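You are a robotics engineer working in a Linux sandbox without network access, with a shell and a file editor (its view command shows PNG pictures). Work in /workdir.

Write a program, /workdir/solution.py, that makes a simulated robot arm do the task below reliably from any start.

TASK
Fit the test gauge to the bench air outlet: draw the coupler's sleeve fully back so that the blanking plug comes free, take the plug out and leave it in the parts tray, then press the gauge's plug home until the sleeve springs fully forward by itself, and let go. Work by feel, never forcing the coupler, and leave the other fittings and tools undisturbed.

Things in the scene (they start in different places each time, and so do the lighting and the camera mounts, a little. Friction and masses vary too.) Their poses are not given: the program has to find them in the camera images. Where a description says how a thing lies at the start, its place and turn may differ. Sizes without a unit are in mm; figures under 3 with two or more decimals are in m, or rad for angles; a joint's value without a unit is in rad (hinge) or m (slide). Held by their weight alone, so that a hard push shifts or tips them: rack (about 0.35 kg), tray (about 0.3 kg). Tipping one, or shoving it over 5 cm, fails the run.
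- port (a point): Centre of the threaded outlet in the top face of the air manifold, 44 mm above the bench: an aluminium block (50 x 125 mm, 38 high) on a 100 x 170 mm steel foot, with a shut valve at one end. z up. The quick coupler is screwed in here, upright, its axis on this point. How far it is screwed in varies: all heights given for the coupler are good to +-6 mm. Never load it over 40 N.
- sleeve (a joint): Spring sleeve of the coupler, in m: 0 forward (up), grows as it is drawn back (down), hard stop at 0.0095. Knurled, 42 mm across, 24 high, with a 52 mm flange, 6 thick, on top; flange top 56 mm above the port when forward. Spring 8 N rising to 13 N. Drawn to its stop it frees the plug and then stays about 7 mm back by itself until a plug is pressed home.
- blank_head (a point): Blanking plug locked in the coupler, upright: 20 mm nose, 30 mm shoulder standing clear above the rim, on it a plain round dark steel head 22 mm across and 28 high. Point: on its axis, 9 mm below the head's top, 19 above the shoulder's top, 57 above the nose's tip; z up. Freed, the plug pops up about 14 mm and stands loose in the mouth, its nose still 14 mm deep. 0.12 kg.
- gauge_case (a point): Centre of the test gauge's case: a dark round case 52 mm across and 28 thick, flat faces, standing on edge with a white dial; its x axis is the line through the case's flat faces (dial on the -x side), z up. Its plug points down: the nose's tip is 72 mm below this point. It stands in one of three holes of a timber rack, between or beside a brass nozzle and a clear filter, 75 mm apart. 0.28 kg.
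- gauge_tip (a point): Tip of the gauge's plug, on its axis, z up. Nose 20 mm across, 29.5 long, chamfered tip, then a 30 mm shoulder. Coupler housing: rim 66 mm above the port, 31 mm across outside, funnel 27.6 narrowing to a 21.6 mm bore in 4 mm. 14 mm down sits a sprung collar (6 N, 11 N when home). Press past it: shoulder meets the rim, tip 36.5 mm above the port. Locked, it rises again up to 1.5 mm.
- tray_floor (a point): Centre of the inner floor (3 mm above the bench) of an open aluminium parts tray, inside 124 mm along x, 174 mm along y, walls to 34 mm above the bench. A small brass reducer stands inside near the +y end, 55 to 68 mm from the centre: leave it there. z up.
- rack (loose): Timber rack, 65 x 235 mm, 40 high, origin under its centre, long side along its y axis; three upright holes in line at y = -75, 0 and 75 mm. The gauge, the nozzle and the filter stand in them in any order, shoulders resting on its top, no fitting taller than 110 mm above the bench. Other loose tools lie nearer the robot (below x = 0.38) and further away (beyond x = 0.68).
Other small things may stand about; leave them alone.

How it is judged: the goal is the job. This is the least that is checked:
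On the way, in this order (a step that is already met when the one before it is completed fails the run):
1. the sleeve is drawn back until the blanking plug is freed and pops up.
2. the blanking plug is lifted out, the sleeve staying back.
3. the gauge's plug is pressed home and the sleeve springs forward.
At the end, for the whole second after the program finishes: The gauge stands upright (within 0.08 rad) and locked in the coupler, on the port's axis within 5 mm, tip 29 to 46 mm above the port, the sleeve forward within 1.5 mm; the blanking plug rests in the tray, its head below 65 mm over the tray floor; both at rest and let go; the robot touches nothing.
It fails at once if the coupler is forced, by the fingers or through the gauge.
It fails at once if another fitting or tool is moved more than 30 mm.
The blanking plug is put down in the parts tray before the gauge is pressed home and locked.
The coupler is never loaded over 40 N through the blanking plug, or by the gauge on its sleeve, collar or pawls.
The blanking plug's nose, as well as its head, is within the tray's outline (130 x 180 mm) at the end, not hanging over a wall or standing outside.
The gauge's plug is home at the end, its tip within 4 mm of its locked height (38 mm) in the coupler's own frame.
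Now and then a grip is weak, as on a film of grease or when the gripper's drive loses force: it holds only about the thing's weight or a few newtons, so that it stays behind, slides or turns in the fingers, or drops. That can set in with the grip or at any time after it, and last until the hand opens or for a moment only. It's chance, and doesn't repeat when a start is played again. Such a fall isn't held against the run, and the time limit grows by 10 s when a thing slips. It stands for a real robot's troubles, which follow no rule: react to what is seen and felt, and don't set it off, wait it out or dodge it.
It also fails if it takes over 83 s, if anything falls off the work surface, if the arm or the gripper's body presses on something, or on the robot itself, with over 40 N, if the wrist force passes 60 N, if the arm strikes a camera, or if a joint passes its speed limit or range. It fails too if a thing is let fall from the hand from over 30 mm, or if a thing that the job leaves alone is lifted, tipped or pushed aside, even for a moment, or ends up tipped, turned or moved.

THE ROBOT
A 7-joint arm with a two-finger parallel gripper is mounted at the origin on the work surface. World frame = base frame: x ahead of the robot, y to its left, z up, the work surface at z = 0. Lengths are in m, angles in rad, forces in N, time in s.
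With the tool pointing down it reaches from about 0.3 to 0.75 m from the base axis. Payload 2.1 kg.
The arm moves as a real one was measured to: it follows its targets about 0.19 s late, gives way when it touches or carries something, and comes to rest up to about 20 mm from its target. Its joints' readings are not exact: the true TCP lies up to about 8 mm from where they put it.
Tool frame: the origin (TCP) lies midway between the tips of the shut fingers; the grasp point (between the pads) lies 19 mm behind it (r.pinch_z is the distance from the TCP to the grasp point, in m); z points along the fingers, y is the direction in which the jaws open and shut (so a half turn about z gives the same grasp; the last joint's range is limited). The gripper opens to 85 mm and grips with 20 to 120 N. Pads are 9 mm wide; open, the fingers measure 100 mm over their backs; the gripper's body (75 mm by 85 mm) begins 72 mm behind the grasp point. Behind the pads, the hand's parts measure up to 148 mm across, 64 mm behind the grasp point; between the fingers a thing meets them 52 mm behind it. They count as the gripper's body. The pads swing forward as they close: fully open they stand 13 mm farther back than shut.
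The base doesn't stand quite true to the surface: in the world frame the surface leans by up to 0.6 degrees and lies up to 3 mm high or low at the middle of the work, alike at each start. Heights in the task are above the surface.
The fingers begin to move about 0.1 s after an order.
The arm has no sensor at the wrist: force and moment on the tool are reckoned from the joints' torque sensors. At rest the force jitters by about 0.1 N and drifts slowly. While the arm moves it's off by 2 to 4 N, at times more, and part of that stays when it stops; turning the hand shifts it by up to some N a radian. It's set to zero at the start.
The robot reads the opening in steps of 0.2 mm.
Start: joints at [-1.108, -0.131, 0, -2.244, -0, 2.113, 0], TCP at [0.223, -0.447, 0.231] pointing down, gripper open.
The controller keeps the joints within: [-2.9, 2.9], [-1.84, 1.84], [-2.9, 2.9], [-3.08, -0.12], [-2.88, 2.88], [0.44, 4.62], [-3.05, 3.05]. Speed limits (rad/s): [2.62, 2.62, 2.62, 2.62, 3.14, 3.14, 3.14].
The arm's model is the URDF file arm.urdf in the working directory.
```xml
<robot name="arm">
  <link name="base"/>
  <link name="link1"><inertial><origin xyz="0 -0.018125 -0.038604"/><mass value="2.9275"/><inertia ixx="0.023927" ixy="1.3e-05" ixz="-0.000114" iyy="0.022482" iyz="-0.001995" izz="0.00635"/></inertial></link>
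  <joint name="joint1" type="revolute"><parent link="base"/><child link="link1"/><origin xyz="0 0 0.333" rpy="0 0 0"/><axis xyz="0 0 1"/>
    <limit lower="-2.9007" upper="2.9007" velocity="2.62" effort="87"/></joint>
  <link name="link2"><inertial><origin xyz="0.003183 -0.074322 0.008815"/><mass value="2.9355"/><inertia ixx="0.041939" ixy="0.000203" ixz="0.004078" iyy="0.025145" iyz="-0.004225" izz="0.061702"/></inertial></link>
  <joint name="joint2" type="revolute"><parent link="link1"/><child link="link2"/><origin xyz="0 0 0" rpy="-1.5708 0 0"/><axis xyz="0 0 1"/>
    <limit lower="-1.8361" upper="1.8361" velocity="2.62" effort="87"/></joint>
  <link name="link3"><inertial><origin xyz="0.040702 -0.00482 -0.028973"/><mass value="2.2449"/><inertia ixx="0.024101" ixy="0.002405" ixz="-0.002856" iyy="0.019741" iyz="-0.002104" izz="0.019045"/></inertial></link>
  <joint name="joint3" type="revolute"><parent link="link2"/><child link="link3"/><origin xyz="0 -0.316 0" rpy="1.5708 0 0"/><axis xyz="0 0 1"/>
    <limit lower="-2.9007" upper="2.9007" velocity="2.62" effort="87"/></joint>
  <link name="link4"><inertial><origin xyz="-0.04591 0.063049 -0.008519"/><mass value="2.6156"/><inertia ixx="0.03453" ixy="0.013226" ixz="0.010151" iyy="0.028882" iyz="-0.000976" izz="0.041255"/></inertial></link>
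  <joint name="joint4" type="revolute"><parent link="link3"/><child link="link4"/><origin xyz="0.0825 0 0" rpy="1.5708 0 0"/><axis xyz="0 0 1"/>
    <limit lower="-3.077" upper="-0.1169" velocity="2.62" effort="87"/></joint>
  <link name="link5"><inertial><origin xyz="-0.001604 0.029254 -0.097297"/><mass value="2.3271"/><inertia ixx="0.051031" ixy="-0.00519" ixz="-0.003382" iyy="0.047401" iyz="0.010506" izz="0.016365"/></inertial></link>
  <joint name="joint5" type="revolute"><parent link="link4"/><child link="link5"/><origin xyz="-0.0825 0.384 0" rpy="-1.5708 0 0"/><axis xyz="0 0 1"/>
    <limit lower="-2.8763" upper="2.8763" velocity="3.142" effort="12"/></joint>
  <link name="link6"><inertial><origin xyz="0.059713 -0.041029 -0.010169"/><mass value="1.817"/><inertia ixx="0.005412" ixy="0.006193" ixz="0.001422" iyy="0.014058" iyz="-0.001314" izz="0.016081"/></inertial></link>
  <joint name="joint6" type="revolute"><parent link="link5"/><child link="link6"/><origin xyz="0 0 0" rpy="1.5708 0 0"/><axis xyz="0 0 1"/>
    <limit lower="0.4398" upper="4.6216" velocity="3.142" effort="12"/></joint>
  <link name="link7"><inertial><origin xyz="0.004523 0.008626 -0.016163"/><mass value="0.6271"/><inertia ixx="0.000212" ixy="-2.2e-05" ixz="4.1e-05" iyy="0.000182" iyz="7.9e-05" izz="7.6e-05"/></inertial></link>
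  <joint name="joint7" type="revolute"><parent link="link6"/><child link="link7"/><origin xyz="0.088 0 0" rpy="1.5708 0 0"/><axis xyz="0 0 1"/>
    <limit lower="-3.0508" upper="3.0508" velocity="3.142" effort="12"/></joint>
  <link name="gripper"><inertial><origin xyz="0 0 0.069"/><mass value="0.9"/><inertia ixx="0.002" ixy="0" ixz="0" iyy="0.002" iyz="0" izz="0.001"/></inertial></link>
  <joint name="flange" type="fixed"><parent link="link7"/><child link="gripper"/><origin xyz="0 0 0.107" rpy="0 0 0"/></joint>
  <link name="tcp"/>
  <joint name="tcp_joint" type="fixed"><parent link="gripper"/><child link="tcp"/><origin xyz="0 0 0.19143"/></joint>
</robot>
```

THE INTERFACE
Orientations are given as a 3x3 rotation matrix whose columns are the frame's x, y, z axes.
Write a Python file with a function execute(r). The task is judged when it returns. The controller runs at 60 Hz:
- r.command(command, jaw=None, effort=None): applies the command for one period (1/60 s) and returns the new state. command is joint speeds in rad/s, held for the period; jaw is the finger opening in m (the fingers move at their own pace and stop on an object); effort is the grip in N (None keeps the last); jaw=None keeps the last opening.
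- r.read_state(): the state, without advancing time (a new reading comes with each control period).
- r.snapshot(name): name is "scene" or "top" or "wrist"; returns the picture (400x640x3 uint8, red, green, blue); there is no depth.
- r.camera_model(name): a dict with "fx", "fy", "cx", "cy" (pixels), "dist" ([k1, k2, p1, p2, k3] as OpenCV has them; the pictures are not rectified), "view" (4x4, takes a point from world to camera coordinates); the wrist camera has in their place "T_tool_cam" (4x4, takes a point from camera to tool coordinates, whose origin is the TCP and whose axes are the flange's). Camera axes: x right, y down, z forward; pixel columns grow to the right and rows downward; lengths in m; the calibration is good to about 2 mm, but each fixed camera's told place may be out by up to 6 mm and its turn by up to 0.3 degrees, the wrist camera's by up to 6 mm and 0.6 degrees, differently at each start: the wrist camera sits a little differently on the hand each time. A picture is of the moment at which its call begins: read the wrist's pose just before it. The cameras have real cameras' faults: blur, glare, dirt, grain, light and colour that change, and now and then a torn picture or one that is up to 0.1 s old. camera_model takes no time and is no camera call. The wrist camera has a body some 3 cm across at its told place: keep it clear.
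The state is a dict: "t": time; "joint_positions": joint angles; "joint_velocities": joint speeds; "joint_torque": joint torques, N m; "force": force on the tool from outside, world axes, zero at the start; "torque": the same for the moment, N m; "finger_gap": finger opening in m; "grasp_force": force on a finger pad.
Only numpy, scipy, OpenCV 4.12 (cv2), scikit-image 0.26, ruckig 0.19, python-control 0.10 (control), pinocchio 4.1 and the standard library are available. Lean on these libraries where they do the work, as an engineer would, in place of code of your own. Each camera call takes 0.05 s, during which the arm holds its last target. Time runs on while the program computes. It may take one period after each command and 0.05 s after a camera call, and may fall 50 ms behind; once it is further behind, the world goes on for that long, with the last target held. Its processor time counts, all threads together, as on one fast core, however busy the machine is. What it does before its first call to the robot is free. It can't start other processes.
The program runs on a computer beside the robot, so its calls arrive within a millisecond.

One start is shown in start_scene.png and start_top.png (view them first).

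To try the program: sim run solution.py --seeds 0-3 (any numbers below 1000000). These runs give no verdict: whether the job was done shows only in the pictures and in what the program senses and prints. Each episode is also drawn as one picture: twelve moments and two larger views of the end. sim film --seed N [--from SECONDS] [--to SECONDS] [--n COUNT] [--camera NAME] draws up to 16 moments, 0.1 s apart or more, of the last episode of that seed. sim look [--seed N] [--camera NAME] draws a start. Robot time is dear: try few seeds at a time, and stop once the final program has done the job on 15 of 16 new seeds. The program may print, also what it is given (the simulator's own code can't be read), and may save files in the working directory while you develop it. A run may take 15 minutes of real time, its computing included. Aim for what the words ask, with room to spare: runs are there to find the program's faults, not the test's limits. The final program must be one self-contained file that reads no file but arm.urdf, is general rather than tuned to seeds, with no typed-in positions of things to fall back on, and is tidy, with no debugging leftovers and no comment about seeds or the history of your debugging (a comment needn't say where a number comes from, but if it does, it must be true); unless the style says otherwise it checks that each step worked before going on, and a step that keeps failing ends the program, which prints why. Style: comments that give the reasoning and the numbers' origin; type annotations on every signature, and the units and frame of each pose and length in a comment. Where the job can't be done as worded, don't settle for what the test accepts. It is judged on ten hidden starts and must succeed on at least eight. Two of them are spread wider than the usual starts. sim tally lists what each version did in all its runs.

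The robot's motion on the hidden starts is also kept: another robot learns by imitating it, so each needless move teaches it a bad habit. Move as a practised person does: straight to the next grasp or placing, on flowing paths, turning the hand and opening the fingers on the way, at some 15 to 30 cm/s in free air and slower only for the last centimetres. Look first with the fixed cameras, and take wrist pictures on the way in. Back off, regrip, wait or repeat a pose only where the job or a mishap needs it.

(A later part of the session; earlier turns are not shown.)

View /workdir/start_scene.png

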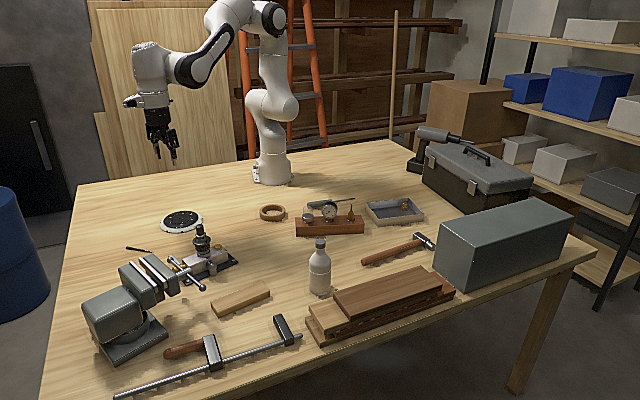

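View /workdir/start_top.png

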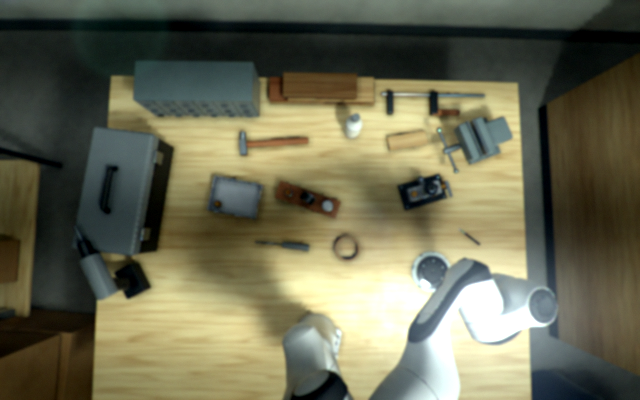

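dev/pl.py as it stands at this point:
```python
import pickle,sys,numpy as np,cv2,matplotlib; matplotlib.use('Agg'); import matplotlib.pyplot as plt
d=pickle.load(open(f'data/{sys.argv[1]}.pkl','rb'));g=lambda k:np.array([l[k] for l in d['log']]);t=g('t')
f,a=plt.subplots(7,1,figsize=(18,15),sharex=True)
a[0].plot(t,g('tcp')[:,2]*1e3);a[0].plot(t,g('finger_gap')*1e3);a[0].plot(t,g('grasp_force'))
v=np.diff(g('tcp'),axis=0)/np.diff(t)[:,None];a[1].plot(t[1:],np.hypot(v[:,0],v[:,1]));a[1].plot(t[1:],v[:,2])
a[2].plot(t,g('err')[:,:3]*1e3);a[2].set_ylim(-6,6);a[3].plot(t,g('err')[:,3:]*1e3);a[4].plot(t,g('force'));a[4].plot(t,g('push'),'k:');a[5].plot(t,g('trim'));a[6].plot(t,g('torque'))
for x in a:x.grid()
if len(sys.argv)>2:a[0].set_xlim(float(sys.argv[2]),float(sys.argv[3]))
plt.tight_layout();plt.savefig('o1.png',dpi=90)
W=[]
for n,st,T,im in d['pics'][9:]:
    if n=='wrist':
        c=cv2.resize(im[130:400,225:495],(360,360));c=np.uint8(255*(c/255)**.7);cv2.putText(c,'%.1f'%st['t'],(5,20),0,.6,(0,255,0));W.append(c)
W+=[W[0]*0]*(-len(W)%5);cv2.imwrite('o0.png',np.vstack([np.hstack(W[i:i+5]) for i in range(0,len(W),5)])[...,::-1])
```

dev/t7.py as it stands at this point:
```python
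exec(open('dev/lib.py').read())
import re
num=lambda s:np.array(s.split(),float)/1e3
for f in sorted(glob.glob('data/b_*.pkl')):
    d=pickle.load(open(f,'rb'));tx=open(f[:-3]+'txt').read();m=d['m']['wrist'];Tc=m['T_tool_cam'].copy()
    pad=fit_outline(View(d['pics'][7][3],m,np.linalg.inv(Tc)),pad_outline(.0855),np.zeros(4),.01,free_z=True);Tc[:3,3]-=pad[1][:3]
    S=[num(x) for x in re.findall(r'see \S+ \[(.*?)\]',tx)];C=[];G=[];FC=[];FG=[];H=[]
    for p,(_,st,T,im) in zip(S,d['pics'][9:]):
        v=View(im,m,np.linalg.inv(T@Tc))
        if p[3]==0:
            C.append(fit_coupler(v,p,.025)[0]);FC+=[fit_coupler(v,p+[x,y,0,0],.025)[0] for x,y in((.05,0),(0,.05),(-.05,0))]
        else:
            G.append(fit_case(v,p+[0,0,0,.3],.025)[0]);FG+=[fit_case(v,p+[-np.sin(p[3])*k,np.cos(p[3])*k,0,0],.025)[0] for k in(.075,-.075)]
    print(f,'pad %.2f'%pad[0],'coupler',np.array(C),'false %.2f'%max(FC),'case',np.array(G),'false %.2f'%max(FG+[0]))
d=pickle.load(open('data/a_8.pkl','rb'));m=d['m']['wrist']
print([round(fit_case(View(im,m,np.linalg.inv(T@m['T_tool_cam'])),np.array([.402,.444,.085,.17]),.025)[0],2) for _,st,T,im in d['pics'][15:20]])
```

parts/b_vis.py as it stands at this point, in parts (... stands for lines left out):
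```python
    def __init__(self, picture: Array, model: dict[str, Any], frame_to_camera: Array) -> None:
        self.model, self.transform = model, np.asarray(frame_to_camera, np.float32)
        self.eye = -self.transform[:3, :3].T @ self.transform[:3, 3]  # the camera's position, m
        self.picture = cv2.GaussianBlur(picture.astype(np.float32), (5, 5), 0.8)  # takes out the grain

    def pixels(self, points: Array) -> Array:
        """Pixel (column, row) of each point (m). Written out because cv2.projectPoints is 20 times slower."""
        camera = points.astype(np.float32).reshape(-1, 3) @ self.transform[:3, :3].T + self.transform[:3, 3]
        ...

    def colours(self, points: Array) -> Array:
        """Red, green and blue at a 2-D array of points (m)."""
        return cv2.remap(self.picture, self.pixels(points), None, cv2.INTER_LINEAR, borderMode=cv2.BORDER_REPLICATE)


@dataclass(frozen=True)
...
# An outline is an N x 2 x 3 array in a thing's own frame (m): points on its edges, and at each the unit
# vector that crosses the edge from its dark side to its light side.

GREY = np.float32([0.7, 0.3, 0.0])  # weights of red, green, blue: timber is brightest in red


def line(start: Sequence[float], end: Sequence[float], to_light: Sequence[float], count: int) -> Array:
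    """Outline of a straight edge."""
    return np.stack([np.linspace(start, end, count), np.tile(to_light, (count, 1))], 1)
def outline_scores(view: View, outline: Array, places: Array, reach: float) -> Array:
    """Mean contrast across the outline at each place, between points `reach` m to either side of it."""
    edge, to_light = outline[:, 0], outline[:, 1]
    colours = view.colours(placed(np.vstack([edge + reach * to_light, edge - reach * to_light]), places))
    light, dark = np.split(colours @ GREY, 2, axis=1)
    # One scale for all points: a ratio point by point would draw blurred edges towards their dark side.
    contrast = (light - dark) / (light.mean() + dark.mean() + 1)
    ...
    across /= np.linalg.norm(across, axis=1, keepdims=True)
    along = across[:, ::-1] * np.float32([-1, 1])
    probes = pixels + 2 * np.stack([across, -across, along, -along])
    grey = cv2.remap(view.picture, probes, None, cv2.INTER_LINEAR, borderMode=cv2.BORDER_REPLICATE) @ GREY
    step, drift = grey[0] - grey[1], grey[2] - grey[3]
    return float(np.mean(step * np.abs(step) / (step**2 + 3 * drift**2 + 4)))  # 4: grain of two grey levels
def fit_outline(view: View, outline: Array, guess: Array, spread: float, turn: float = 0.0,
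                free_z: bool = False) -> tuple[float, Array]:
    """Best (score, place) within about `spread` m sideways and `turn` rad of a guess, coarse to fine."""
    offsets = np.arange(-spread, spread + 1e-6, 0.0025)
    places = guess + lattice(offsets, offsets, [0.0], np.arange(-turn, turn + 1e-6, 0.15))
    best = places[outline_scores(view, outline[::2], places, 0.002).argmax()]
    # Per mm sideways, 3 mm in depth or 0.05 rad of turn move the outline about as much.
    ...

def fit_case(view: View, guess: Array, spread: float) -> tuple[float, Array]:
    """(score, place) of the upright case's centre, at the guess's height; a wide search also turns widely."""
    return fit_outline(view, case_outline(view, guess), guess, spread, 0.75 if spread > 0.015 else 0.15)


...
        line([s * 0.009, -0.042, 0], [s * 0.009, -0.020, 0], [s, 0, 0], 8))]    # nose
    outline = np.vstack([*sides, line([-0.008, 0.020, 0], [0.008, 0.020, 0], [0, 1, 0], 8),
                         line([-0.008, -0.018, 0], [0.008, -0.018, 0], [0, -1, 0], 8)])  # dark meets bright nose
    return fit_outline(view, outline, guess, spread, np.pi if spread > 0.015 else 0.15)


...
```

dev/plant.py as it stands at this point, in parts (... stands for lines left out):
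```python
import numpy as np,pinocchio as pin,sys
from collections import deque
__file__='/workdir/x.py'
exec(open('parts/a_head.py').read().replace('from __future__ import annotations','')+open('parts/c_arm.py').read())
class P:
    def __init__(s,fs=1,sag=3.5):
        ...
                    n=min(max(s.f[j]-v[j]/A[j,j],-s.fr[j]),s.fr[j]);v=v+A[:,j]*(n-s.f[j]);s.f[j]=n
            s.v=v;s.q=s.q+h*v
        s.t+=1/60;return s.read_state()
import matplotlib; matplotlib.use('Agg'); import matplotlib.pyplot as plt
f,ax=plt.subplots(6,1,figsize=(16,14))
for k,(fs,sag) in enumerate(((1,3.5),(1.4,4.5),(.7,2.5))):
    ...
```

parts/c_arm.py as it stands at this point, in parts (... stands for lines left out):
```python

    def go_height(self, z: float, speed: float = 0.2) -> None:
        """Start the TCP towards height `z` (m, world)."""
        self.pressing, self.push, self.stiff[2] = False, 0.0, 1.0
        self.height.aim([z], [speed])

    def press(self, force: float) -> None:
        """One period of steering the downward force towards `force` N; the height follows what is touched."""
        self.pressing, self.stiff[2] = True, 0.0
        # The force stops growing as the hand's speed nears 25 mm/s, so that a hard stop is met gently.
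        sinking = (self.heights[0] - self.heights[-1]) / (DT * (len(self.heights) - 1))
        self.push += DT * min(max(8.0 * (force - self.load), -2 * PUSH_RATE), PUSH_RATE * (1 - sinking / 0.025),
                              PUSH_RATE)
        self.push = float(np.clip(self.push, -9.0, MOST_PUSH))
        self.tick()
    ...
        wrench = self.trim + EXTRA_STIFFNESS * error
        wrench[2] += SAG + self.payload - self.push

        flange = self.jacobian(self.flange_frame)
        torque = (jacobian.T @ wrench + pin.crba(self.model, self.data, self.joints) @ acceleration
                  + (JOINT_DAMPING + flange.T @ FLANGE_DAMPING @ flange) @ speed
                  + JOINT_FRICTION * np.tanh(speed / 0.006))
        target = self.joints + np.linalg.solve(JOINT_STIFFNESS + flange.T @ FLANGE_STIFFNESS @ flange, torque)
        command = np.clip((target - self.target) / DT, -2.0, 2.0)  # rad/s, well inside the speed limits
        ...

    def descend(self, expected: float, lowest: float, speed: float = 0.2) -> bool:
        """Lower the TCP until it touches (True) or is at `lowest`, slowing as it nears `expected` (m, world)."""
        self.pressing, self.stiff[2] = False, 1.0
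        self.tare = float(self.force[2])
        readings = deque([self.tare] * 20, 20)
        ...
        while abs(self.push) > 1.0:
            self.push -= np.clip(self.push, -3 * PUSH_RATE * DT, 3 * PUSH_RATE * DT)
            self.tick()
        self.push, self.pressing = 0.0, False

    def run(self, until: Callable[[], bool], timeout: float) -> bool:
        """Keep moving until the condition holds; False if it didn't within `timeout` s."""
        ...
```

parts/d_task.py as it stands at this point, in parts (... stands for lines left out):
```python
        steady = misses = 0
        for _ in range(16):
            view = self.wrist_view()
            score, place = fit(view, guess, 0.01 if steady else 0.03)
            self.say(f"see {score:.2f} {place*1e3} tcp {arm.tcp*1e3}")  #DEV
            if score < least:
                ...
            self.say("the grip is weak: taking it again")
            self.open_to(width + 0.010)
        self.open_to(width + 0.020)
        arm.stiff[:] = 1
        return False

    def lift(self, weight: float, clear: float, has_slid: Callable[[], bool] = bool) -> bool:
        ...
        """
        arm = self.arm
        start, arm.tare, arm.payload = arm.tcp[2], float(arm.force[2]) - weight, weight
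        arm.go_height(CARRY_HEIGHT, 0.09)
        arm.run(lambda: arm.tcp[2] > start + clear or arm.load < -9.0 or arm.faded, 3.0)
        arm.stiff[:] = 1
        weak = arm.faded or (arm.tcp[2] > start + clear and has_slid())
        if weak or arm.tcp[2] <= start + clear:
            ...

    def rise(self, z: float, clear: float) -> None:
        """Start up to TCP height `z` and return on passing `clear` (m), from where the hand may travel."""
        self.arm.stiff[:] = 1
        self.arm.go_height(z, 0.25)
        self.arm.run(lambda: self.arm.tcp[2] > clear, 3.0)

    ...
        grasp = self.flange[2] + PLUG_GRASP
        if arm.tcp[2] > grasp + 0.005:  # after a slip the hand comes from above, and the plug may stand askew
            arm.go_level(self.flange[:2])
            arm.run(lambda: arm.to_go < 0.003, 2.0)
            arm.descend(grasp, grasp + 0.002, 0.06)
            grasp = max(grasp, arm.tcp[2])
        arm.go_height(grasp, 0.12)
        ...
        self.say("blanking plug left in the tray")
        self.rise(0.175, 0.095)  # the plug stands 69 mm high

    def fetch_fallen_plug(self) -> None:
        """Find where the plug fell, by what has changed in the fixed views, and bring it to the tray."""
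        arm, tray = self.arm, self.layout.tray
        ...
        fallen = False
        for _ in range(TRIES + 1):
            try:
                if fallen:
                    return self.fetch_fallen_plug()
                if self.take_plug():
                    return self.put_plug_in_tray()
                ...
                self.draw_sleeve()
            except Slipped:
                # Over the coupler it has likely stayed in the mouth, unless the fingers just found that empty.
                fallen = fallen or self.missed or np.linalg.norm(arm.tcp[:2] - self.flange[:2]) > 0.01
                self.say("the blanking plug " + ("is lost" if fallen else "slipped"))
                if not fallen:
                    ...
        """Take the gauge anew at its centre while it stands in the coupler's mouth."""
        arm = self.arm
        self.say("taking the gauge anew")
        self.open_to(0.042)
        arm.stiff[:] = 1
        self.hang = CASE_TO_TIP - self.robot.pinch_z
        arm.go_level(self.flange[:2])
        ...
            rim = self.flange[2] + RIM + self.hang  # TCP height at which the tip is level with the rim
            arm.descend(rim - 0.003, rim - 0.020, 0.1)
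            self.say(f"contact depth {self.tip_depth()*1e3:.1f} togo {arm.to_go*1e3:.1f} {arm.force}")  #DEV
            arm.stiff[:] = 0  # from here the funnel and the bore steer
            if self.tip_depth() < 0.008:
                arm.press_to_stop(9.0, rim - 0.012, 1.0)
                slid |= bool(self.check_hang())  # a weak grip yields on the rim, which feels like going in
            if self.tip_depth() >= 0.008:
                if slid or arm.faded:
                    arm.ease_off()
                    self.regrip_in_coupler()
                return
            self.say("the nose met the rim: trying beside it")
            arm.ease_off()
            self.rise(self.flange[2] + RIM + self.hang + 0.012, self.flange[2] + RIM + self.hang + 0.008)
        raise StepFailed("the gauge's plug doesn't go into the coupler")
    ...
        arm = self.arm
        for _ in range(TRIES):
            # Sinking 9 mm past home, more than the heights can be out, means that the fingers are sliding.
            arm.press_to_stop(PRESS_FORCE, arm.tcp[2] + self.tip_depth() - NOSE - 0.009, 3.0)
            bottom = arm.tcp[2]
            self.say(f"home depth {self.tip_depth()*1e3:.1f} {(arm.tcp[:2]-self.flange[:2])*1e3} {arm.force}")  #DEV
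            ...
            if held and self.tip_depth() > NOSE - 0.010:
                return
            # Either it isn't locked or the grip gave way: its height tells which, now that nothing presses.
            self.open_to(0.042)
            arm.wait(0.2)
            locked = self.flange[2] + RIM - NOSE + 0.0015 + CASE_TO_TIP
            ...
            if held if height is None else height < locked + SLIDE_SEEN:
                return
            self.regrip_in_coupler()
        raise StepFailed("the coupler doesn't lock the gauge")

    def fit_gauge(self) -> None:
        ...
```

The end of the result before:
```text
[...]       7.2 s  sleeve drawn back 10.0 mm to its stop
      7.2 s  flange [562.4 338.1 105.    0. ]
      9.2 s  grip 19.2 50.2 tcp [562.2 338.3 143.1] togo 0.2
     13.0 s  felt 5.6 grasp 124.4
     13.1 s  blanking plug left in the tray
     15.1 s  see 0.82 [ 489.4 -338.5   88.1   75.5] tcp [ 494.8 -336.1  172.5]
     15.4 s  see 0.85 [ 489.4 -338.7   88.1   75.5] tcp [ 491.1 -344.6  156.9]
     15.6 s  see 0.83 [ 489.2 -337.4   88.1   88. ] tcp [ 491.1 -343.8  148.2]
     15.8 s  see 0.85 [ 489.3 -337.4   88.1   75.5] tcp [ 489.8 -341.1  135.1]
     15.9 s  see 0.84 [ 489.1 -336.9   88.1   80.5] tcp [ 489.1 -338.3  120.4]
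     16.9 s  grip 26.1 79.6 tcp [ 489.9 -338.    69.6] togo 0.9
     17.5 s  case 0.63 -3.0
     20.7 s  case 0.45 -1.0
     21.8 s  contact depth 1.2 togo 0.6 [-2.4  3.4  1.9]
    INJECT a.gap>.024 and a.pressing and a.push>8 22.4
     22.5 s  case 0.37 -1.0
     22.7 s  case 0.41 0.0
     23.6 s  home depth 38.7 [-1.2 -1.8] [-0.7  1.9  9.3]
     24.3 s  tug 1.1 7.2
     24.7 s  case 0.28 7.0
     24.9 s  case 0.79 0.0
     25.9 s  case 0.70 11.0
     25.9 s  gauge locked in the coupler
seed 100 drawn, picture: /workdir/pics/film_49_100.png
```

```bash
cd /workdir; python dev/pl.py i_100 6 26; python - <<'E'
import pickle
L=pickle.load(open('data/i_104.pkl','rb'))['log']
for l in L:
    if 6.6<l['t']<7.5 and round(l['t']*60)%3==0: print('%.2f %.1f %.1f %.1f'%(l['t'],l['tcp'][2]*1e3,l['finger_gap']*1e3,l['grasp_force']),l['force'].round(1))
E
```

View /workdir/o1.png

View /workdir/o0.png

```text
6.61 137.7 19.2 50.4 [-0.5  1.2  0.1]
6.64 138.0 19.2 50.4 [-0.   1.4 -0.4]
6.66 138.0 19.2 50.4 [-0.6  1.6 -1.4]
6.69 138.0 19.2 50.4 [-0.5  1.4 -1.1]
6.71 138.0 19.2 50.4 [-0.1  1.3 -0.7]
6.74 138.0 19.2 50.4 [-0.5  1.8 -0.6]
6.76 138.0 19.2 50.5 [-0.7  1.7 -0.6]
6.79 138.1 19.2 50.4 [-0.6  1.1 -1.4]
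6.81 138.2 19.2 50.4 [-0.6  1.2 -1.2]
6.84 138.8 20.7 21.3 [-1.1  1.1 -1.7]
6.86 139.3 20.7 21.3 [-1.7  1.5 -2.2]
6.89 140.8 20.7 21.3 [-1.5  1.3 -2.5]
6.91 141.8 20.7 21.3 [-1.6  0.7 -1.3]
6.94 143.9 20.7 21.3 [-1.9  0.4  0.3]
6.96 144.9 20.7 21.3 [-1.8 -0.1  0.4]
6.99 146.1 20.7 20.0 [-1.6 -0.9  0.6]
7.01 146.4 20.7 20.0 [-1.5 -1.2  0.5]
7.04 146.4 20.7 20.0 [-1.6 -1.2 -0.3]
7.06 146.2 20.7 19.9 [-1.9 -1.6 -0.2]
7.09 145.7 20.7 19.8 [-1.9 -0.8 -0.6]
7.11 145.4 20.7 19.8 [-1.9 -0.8 -0.4]
7.14 144.7 20.7 19.8 [-0.7 -1.8 -1.3]
7.16 144.3 20.7 19.8 [-0.7 -1.8 -1.7]
7.19 143.4 20.7 19.8 [-0.6 -1.6 -0.7]
7.21 142.9 20.7 19.8 [ 0.4 -2.2 -1.3]
7.24 141.5 20.7 19.8 [ 1.  -0.9 -1.7]
7.26 140.7 20.7 19.8 [ 1.3 -0.5 -1.6]
7.29 139.1 20.7 19.8 [ 0.4  0.2 -1.6]
7.31 138.3 20.7 20.0 [-0.5 -0.4  1.4]
7.34 136.9 20.7 19.9 [ 0.5 -0.3  1.5]
7.36 136.5 20.7 19.9 [ 0.6 -0.8  1.3]
7.39 136.2 24.2 0.0 [-0.9 -0.6 -0.4]
7.41 136.2 26.8 0.0 [-0.8 -1.2  0.4]
7.44 136.2 31.8 0.0 [-0.9 -0.5  0.2]
7.46 136.2 34.1 0.0 [-1.2 -0.4 -0.3]
7.49 136.2 39.1 0.0 [-1.  -0.6 -0.1]
```

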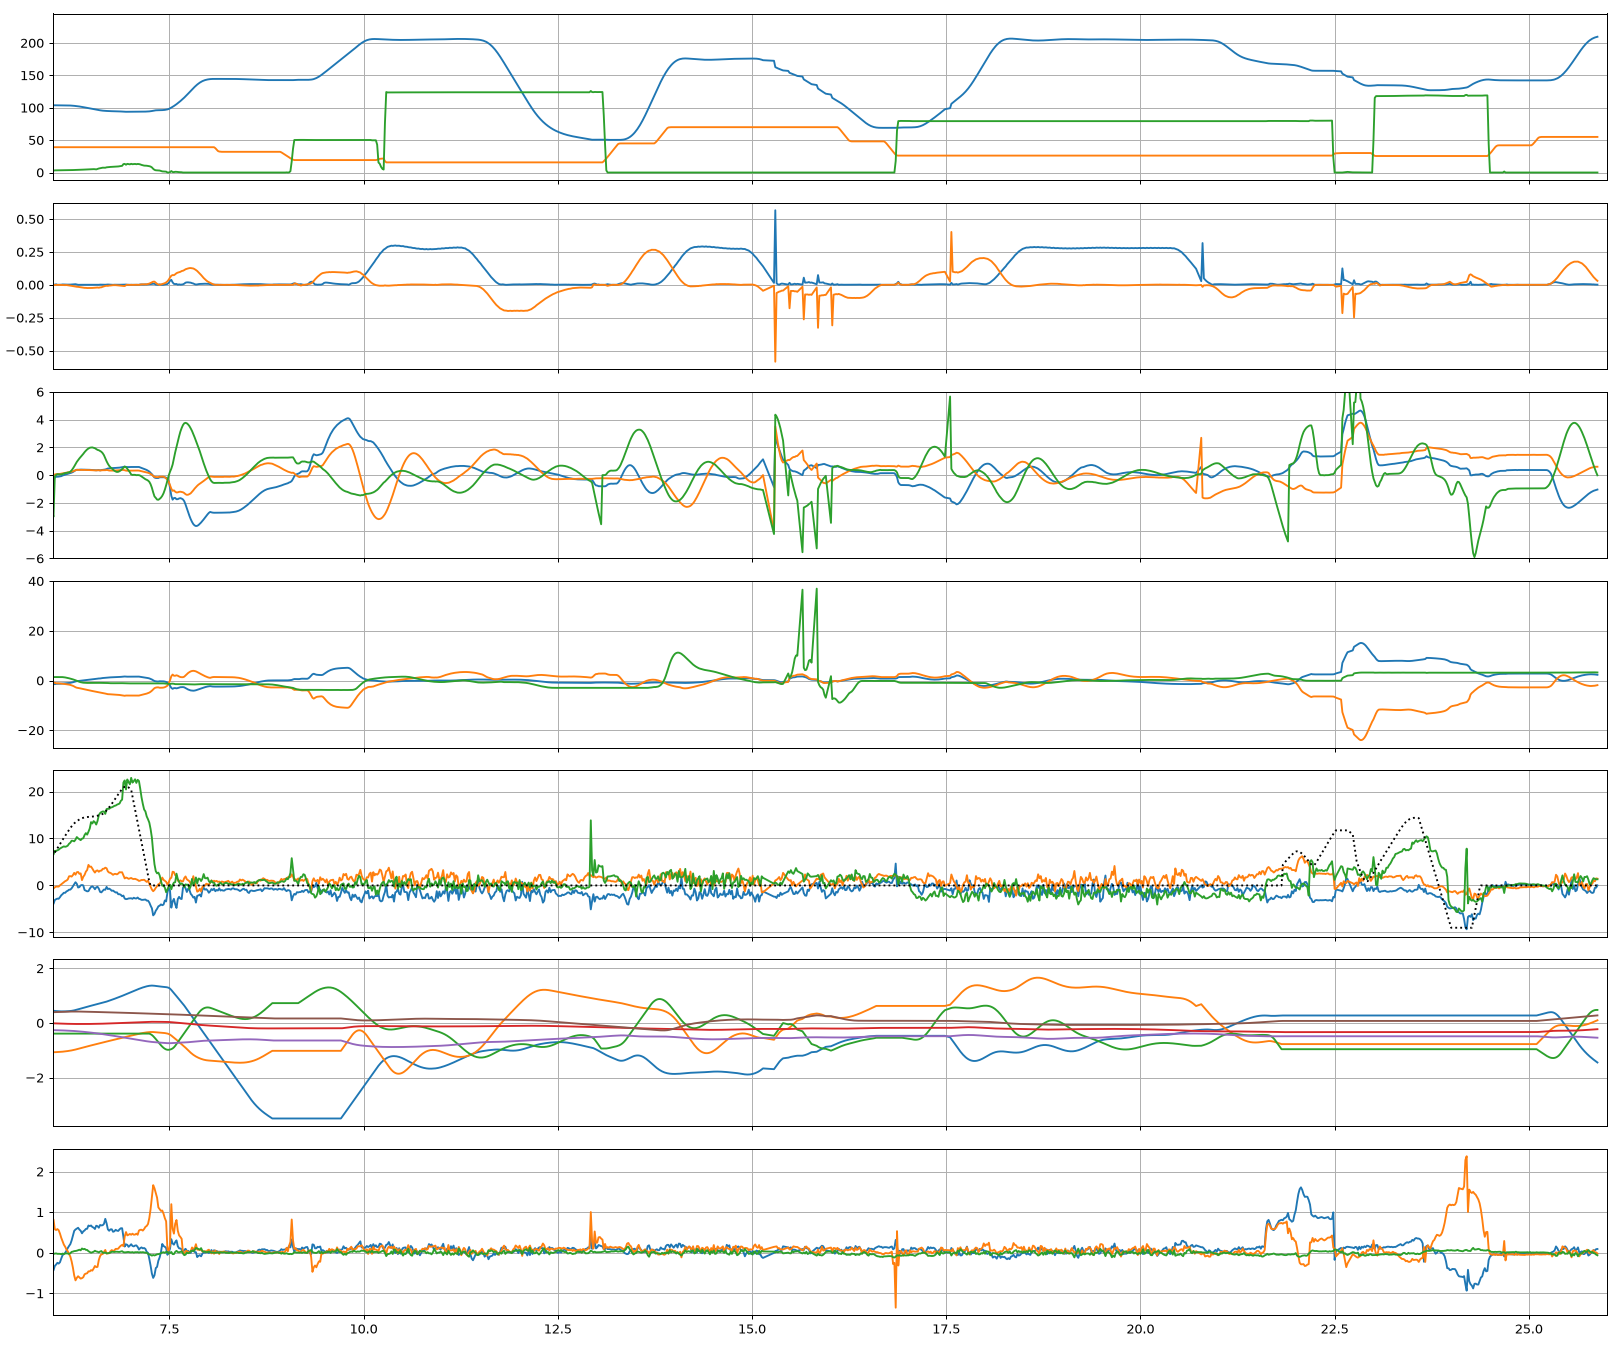

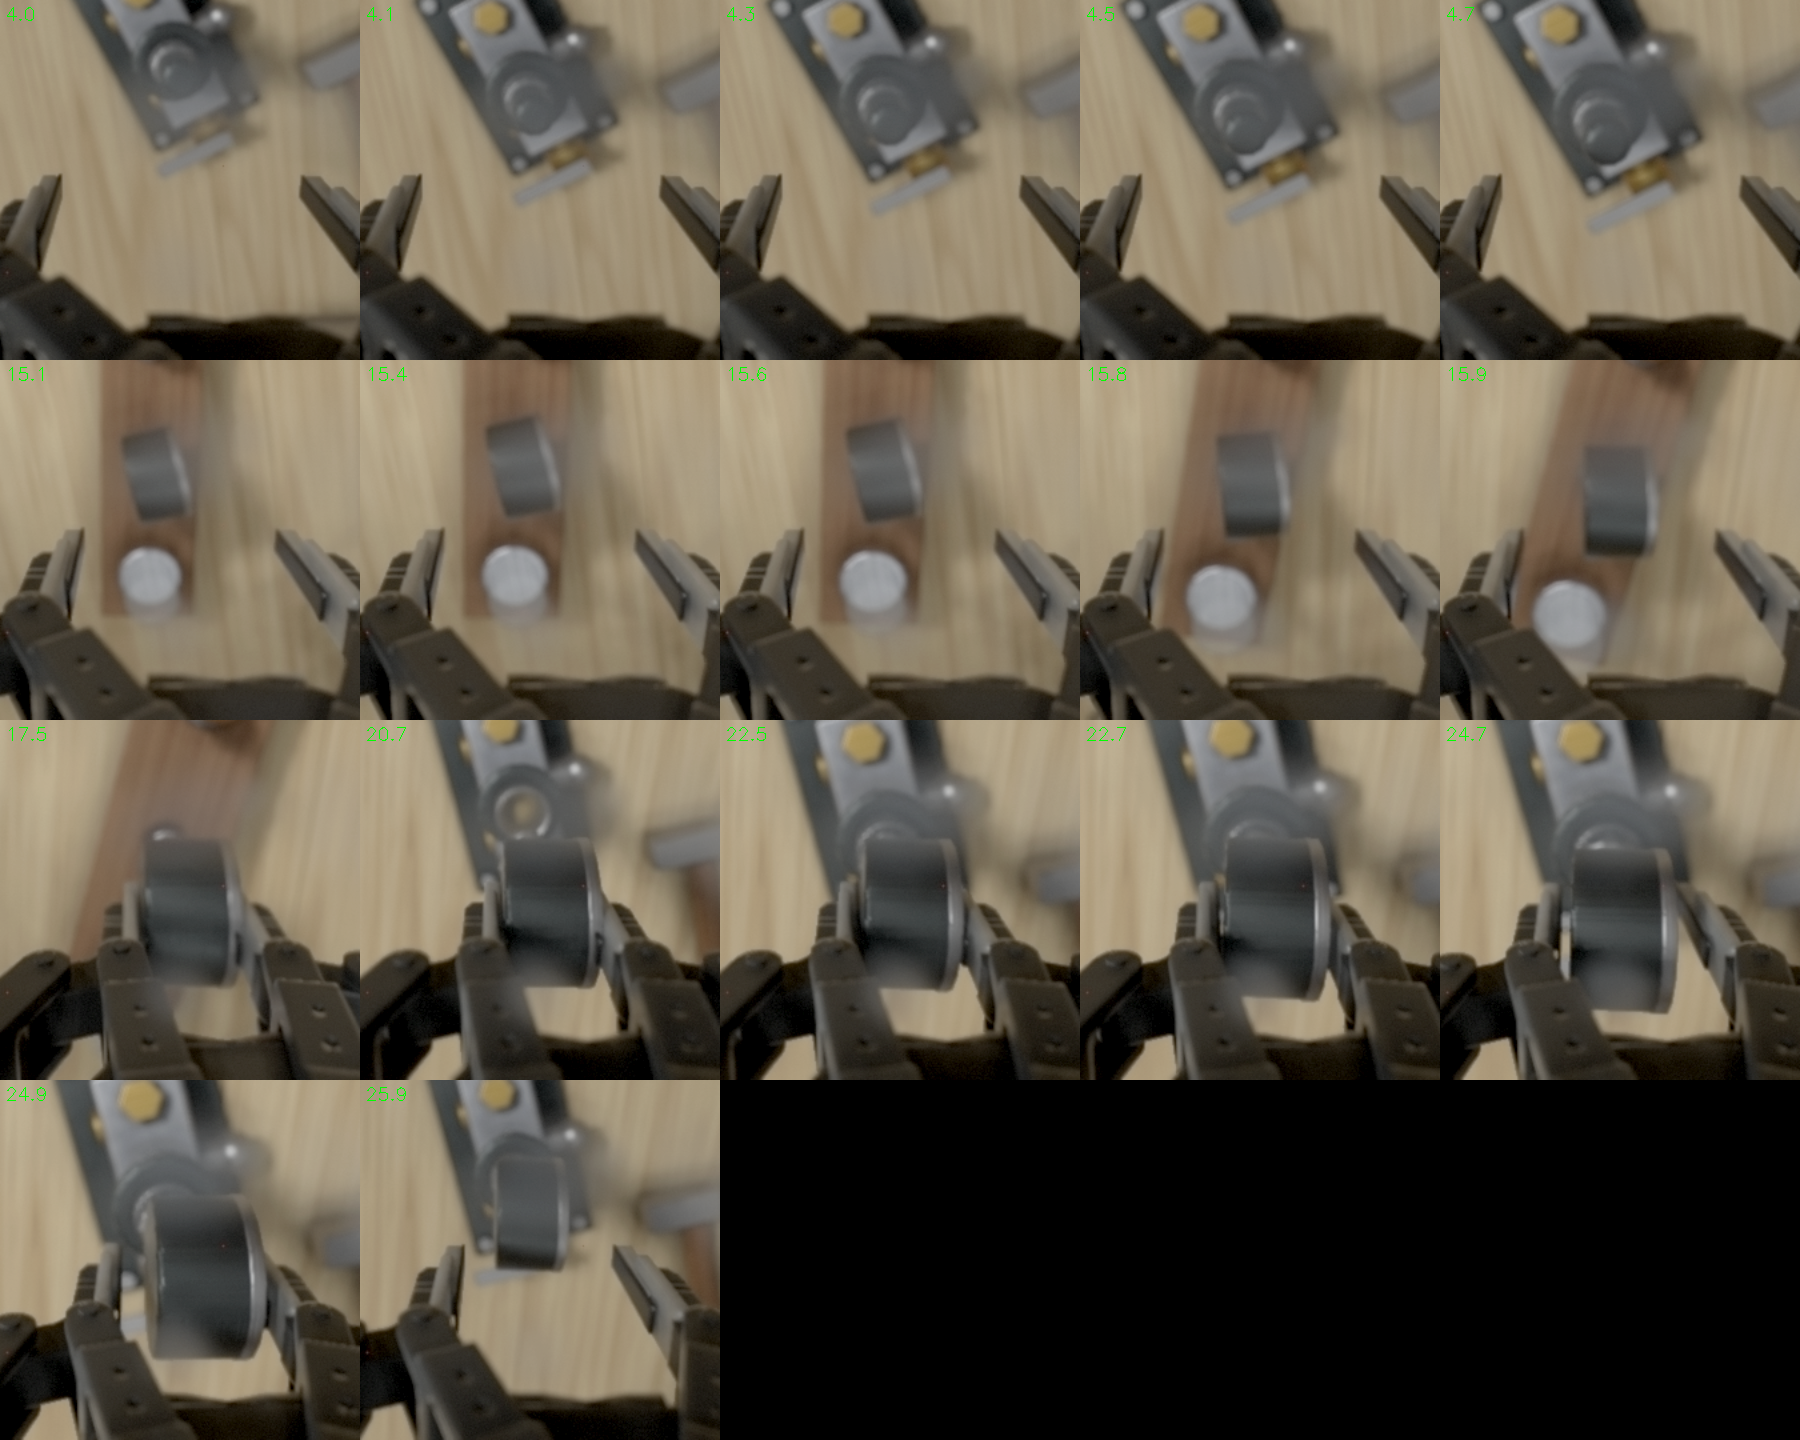

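```bash
cd /workdir; python - <<'E'
def rep(s,a,b):
    assert a in s,a
    return s.replace(a,b)
s=open('parts/b_vis.py').read()
s=rep(s,"GREY = np.float32([0.7, 0.3, 0.0])  # weights of red, green, blue: timber is brightest in red\n\n\n","")
s=rep(s,"  # takes out the grain\n","  # takes out the grain\n        self.grey = self.picture @ np.float32([0.7, 0.3, 0.0])  # mostly red, in which timber is brightest\n")
s=rep(s,'''        return cv2.remap(self.picture, self.pixels(points), None, cv2.INTER_LINEAR, borderMode=cv2.BORDER_REPLICATE)
''','''        return sample(self.picture, self.pixels(points))


def sample(image: Array, pixels: Array) -> Array:
    """An image's values at a 2-D array of (column, row) positions."""
    return cv2.remap(image, pixels, None, cv2.INTER_LINEAR, borderMode=cv2.BORDER_REPLICATE)
''')
s=rep(s,'''    colours = view.colours(placed(np.vstack([edge + reach * to_light, edge - reach * to_light]), places))
    light, dark = np.split(colours @ GREY, 2, axis=1)''','''    light, dark = (sample(view.grey, view.pixels(placed(edge + s * reach * to_light, places))) for s in (1, -1))''')
s=rep(s,"cv2.remap(view.picture, probes, None, cv2.INTER_LINEAR, borderMode=cv2.BORDER_REPLICATE) @ GREY","sample(view.grey, probes)")
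s=rep(s,'''    offsets = np.arange(-spread, spread + 1e-6, 0.0025)
    places = guess + lattice(offsets, offsets, [0.0], np.arange(-turn, turn + 1e-6, 0.15))''','''    offsets = np.arange(-spread, spread + 1e-6, 0.003 if turn else 0.002)
    shifts = lattice(offsets, offsets, [0.0], np.arange(-turn, turn + 1e-6, 0.2))
    places = guess + shifts[np.hypot(shifts[:, 0], shifts[:, 1]) < 1.1 * spread]''')
s=rep(s,"0.75 if spread > 0.015 else 0.15","0.6 if spread > 0.015 else 0.2")
s=rep(s,"np.pi if spread > 0.015 else 0.15","np.pi if spread > 0.015 else 0.2")
open('parts/b_vis.py','w').write(s)

s=open('parts/c_arm.py').read()
s=rep(s,'''                  + JOINT_FRICTION * np.tanh(speed / 0.006))''','''                  + JOINT_FRICTION * np.tanh((speed + LAM * inverse @ error) / 0.006))''')
s=rep(s,"        flange = self.jacobian(self.flange_frame)\n","        # Friction is met in the direction in which a joint should move, or in which its error lies.\n        flange = self.jacobian(self.flange_frame)\n")
s=rep(s,'''        self.push += DT * min(max(8.0 * (force - self.load), -2 * PUSH_RATE), PUSH_RATE * (1 - sinking / 0.025),
                              PUSH_RATE)''','''        rate = np.clip(8.0 * (force - self.load), -2 * PUSH_RATE * (1 + min(sinking, 0.0) / 0.04),
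                       PUSH_RATE * (1 - max(sinking, 0.0) / 0.025))
        self.push += DT * rate''')
s=rep(s,'''        self.pressing, self.stiff[2] = True, 0.0''','''        self.pressing, self.stiff[:] = True, 0.0  # sideways too it gives way: feedback would only strain things''')
s=rep(s,"self.pressing, self.push, self.stiff[2] = False, 0.0, 1.0","self.pressing, self.push, self.stiff[:] = False, 0.0, 1.0")
s=rep(s,"self.pressing, self.stiff[2] = False, 1.0","self.pressing, self.push, self.stiff[:] = False, 0.0, 1.0")
s=rep(s,"        self.push, self.pressing = 0.0, False\n","        self.push, self.pressing = 0.0, False\n")
open('parts/c_arm.py','w').write(s)

s=open('parts/d_task.py').read()
s=rep(s,"0.01 if steady else 0.03","0.009 if steady else 0.03")
s=rep(s,'''        arm.go_height(CARRY_HEIGHT, 0.09)
''','''        arm.go_height(CARRY_HEIGHT, 0.09)
''')
s=s.replace("        arm.stiff[:] = 1\n        weak","        weak").replace("        self.arm.stiff[:] = 1\n","").replace("        arm.stiff[:] = 1\n        self.hang","        self.hang")
s=rep(s,"            arm.stiff[:] = 0  # from here the funnel and the bore steer\n","")
s=rep(s,'''                arm.press_to_stop(9.0, rim - 0.012, 1.0)
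''','''                arm.press_to_stop(9.0, rim - 0.012, 1.0)  # lightly, for the funnel to steer the nose in
                arm.ease_off()
''')
s=rep(s,'''                if slid or arm.faded:
                    arm.ease_off()
''','''                if slid or arm.faded:
''')
s=rep(s,'''trying beside it")
            arm.ease_off()
''','''trying beside it")
''')
a=s.index("            arm.press_to_stop(PRESS_FORCE, arm.tcp[2] + self.tip_depth()");b=s.index('        raise StepFailed("the coupler doesn')
s=s[:a]+'''            stopped = arm.press_to_stop(PRESS_FORCE, arm.tcp[2] + self.tip_depth() - NOSE - 0.009, 3.0)
            bottom = arm.tcp[2]
            self.say(f"home depth {self.tip_depth()*1e3:.1f} {(arm.tcp[:2]-self.flange[:2])*1e3} {arm.force}")  #DEV
            # Locked, it rises 1.5 mm and then holds; unlocked, the collar pushes it up by 15.
            for _ in range(round(1.5 / DT) if stopped else 0):
                arm.press(-6.0)
                if arm.tcp[2] > bottom + 0.006:
                    break
                if arm.load < -4.0:
                    self.say(f"tug {arm.load:.1f} {(arm.tcp[2]-bottom)*1e3:.1f}")  #DEV
                    return arm.ease_off()
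            self.say("the lock isn't proved")
            arm.ease_off()
            arm.descend(arm.tcp[2], arm.tcp[2] - 0.012)  # stand the gauge on the collar before letting go
            self.regrip_in_coupler()
'''+s[b:]
s=rep(s,'''        self.open_to(0.042)
        self.hang''','''        self.open_to(0.05)
        self.hang''')
a=s.index("    def fetch_fallen_plug");b=s.index("        in_tray =")
s=s[:a]+'''    def find_fallen_plug(self) -> Array | None:
        """Where (m, world x and y) the plug lies, by what has changed in the fixed views; None if nowhere."""
        arm = self.arm
        arm.jaw = 0.06
        self.rise(0.23, 0.17)
        arm.go_level(self.lookout[:2], self.lookout[2])
        arm.run(lambda: arm.level.done, 8.0)
        emptied = self.flange[:3] + np.outer([0.01, 0.04], [0, 0, 1])  # where the plug stood is a change too
        return find_change(self.first_views, [self.fixed_view("top"), self.fixed_view("scene")], emptied)

    def fetch_fallen_plug(self, xy: Array) -> None:
        """Pick up the plug that lies at `xy` (m, world) and lay it in the tray, unless it is there already."""
        arm, tray = self.arm, self.layout.tray
'''+s[b:]
s=rep(s,'''                if fallen:
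                    return self.fetch_fallen_plug()''','''                xy = self.find_fallen_plug() if fallen else None
                if xy is not None:
                    return self.fetch_fallen_plug(xy)''')
s=rep(s,"fallen = fallen or self.missed","fallen = self.missed")
s=rep(s,'''            arm.run(lambda: arm.to_go < 0.003, 2.0)
            arm.descend(grasp''','''            arm.run(lambda: arm.to_go < 0.003, 8.0)
            arm.descend(grasp''')
open('parts/d_task.py','w').write(s)
s=open('dev/plant.py').read()
s=s[:s.index("import matplotlib")]+'''
for LAM,tg in ((0,2000),(1,2000),(2,2000),(2,1200),(4,1200)):
  TRIM_GAIN[:3]=tg
  for fs,sag in ((1,3.5),(1.5,4.5),(.7,2.5)):
    a=Arm(P(fs,sag));L=[];t0=a.tick;E=[]
    def tick(): t0();L.append(a.error)
    a.tick=tick
    def st():
        a.run(lambda:a.level.done and a.height.done,5);n=len(L);a.wait(.5);E.append(np.abs(np.array(L[n:])[[3,-1],:2]).max(1))
    a.go_level(np.array([.56,.33]),-1.6);a.run(lambda:a.to_go<.03,5);a.go_height(.17,.1);a.wait(.6);a.go_level(np.array([.566,.334]));a.descend(.1,.095,.1);a.wait(.5);a.go_height(.14,.12);st();n=len(L);a.go_height(.2,.09);a.wait(.5);m=np.abs(np.array(L[n:])[:,:2]).max();a.go_level(np.array([.45,-.1]));a.run(lambda:a.to_go<.03,5);a.go_height(.06);st()
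    print(LAM,tg,fs,(np.array(E).ravel()*1e3).round(1),round(m*1e3,1),(np.std(L[60:],0)*1e3).round(1))
'''
open('dev/plant.py','w').write(s)
E
python dev/plant.py; sed -i 's/,p,.025)/,p,.03)/; s/,.025)\[0\]/,.03)[0]/g' dev/t7.py; python dev/t7.py
```

```text
0 2000 1 [0.6 0.6 0.5 0.3] 2.4 [0.6 0.9 1.2 1.1 2.3 2. ]
0 2000 1.5 [1.5 0.1 0.7 0.3] 2.0 [1.2 1.1 1.3 1.7 3.2 2.8]
0 2000 0.7 [0.4 0.5 0.6 0. ] 1.4 [0.8 0.8 1.5 3.  4.3 1.3]
1 2000 1 [0.6 0.6 0.6 0.5] 2.4 [0.6 0.9 1.1 1.1 2.3 1.9]
1 2000 1.5 [0.6 0.6 0.6 0.5] 1.1 [1.2 1.1 1.2 1.4 2.9 2.7]
1 2000 0.7 [0.2 0.3 0.6 0.3] 0.3 [0.8 1.  1.4 2.1 3.9 1.5]
2 2000 1 [0.5 0.3 0.6 0.4] 2.1 [0.6 0.7 1.  1.1 2.3 1.5]
2 2000 1.5 [0.2 0.2 0.6 0.4] 1.1 [1.2 0.9 1.1 1.4 2.8 2.5]
2 2000 0.7 [0.1 0.3 0.5 0.4] 0.3 [0.8 0.9 1.5 2.  3.8 1.4]
2 1200 1 [0.5 0.5 0.9 0.7] 1.3 [0.7 0.9 1.  0.9 2.  1.3]
2 1200 1.5 [0.2 0.3 0.9 0.8] 0.7 [1.4 1.1 1.  1.4 2.7 2.2]
2 1200 0.7 [0.1 0.4 0.8 0.6] 0.8 [0.9 1.  1.5 1.7 3.6 1.1]
4 1200 1 [0.4 0.4 0.6 0.6] 1.3 [0.7 0.9 1.  0.9 2.  1.1]
4 1200 1.5 [0.2 0.3 0.7 0.6] 0.7 [1.3 1.  1.  1.3 2.7 1.9]
4 1200 0.7 [0.5 0.2 0.7 0.6] 0.3 [0.9 1.  1.5 1.6 3.6 0.9]
data/b_100.pkl pad 0.72 coupler [0.42 0.46 0.44 0.45 0.45 0.46] false 0.29 case [] false 0.00
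data/b_101.pkl pad 0.74 coupler [0.64 0.68 0.69 0.71 0.69] false 0.32 case [0.83 0.84 0.82 0.82 0.77] false 0.50
data/b_102.pkl pad 0.74 coupler [0.53 0.57 0.53 0.53 0.54] false 0.25 case [0.73 0.76 0.78 0.81 0.79] false 0.45
data/b_103.pkl pad 0.69 coupler [0.63 0.6  0.63 0.64 0.64] false 0.28 case [0.82 0.82 0.83 0.83 0.84] false 0.46
data/b_104.pkl pad 0.74 coupler [0.48 0.36 0.39 0.43 0.42] false 0.25 case [0.76 0.79 0.79 0.81 0.8 ] false 0.47
data/b_105.pkl pad 0.76 coupler [0.49 0.5  0.52 0.55 0.46] false 0.28 case [0.73 0.72 0.75 0.76 0.79] false 0.63
data/b_106.pkl pad 0.72 coupler [0.71 0.73 0.74 0.71 0.72] false 0.27 case [0.74 0.75 0.77 0.79 0.82] false 0.52
data/b_107.pkl pad 0.72 coupler [0.85 0.82 0.84 0.83 0.85] false 0.22 case [0.85 0.86 0.86 0.87 0.86] false 0.54
data/b_108.pkl pad 0.74 coupler [0.51 0.52 0.49 0.52 0.54] false 0.32 case [0.78 0.8  0.81 0.75 0.8 ] false 0.46
data/b_109.pkl pad 0.76 coupler [0.56 0.58 0.54 0.53 0.47] false 0.32 case [0.74 0.76 0.76 0.79 0.81] false 0.51
data/b_5.pkl pad 0.72 coupler [0.66 0.66 0.68 0.69 0.68] false 0.26 case [0.82 0.83 0.84 0.83 0.83] false 0.57
data/b_8.pkl pad 0.73 coupler [0.66 0.63 0.69 0.75 0.73] false 0.22 case [0.83 0.82 0.82 0.82 0.85] false 0.44
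[0.37, 0.33, 0.4, 0.34, 0.37]
```

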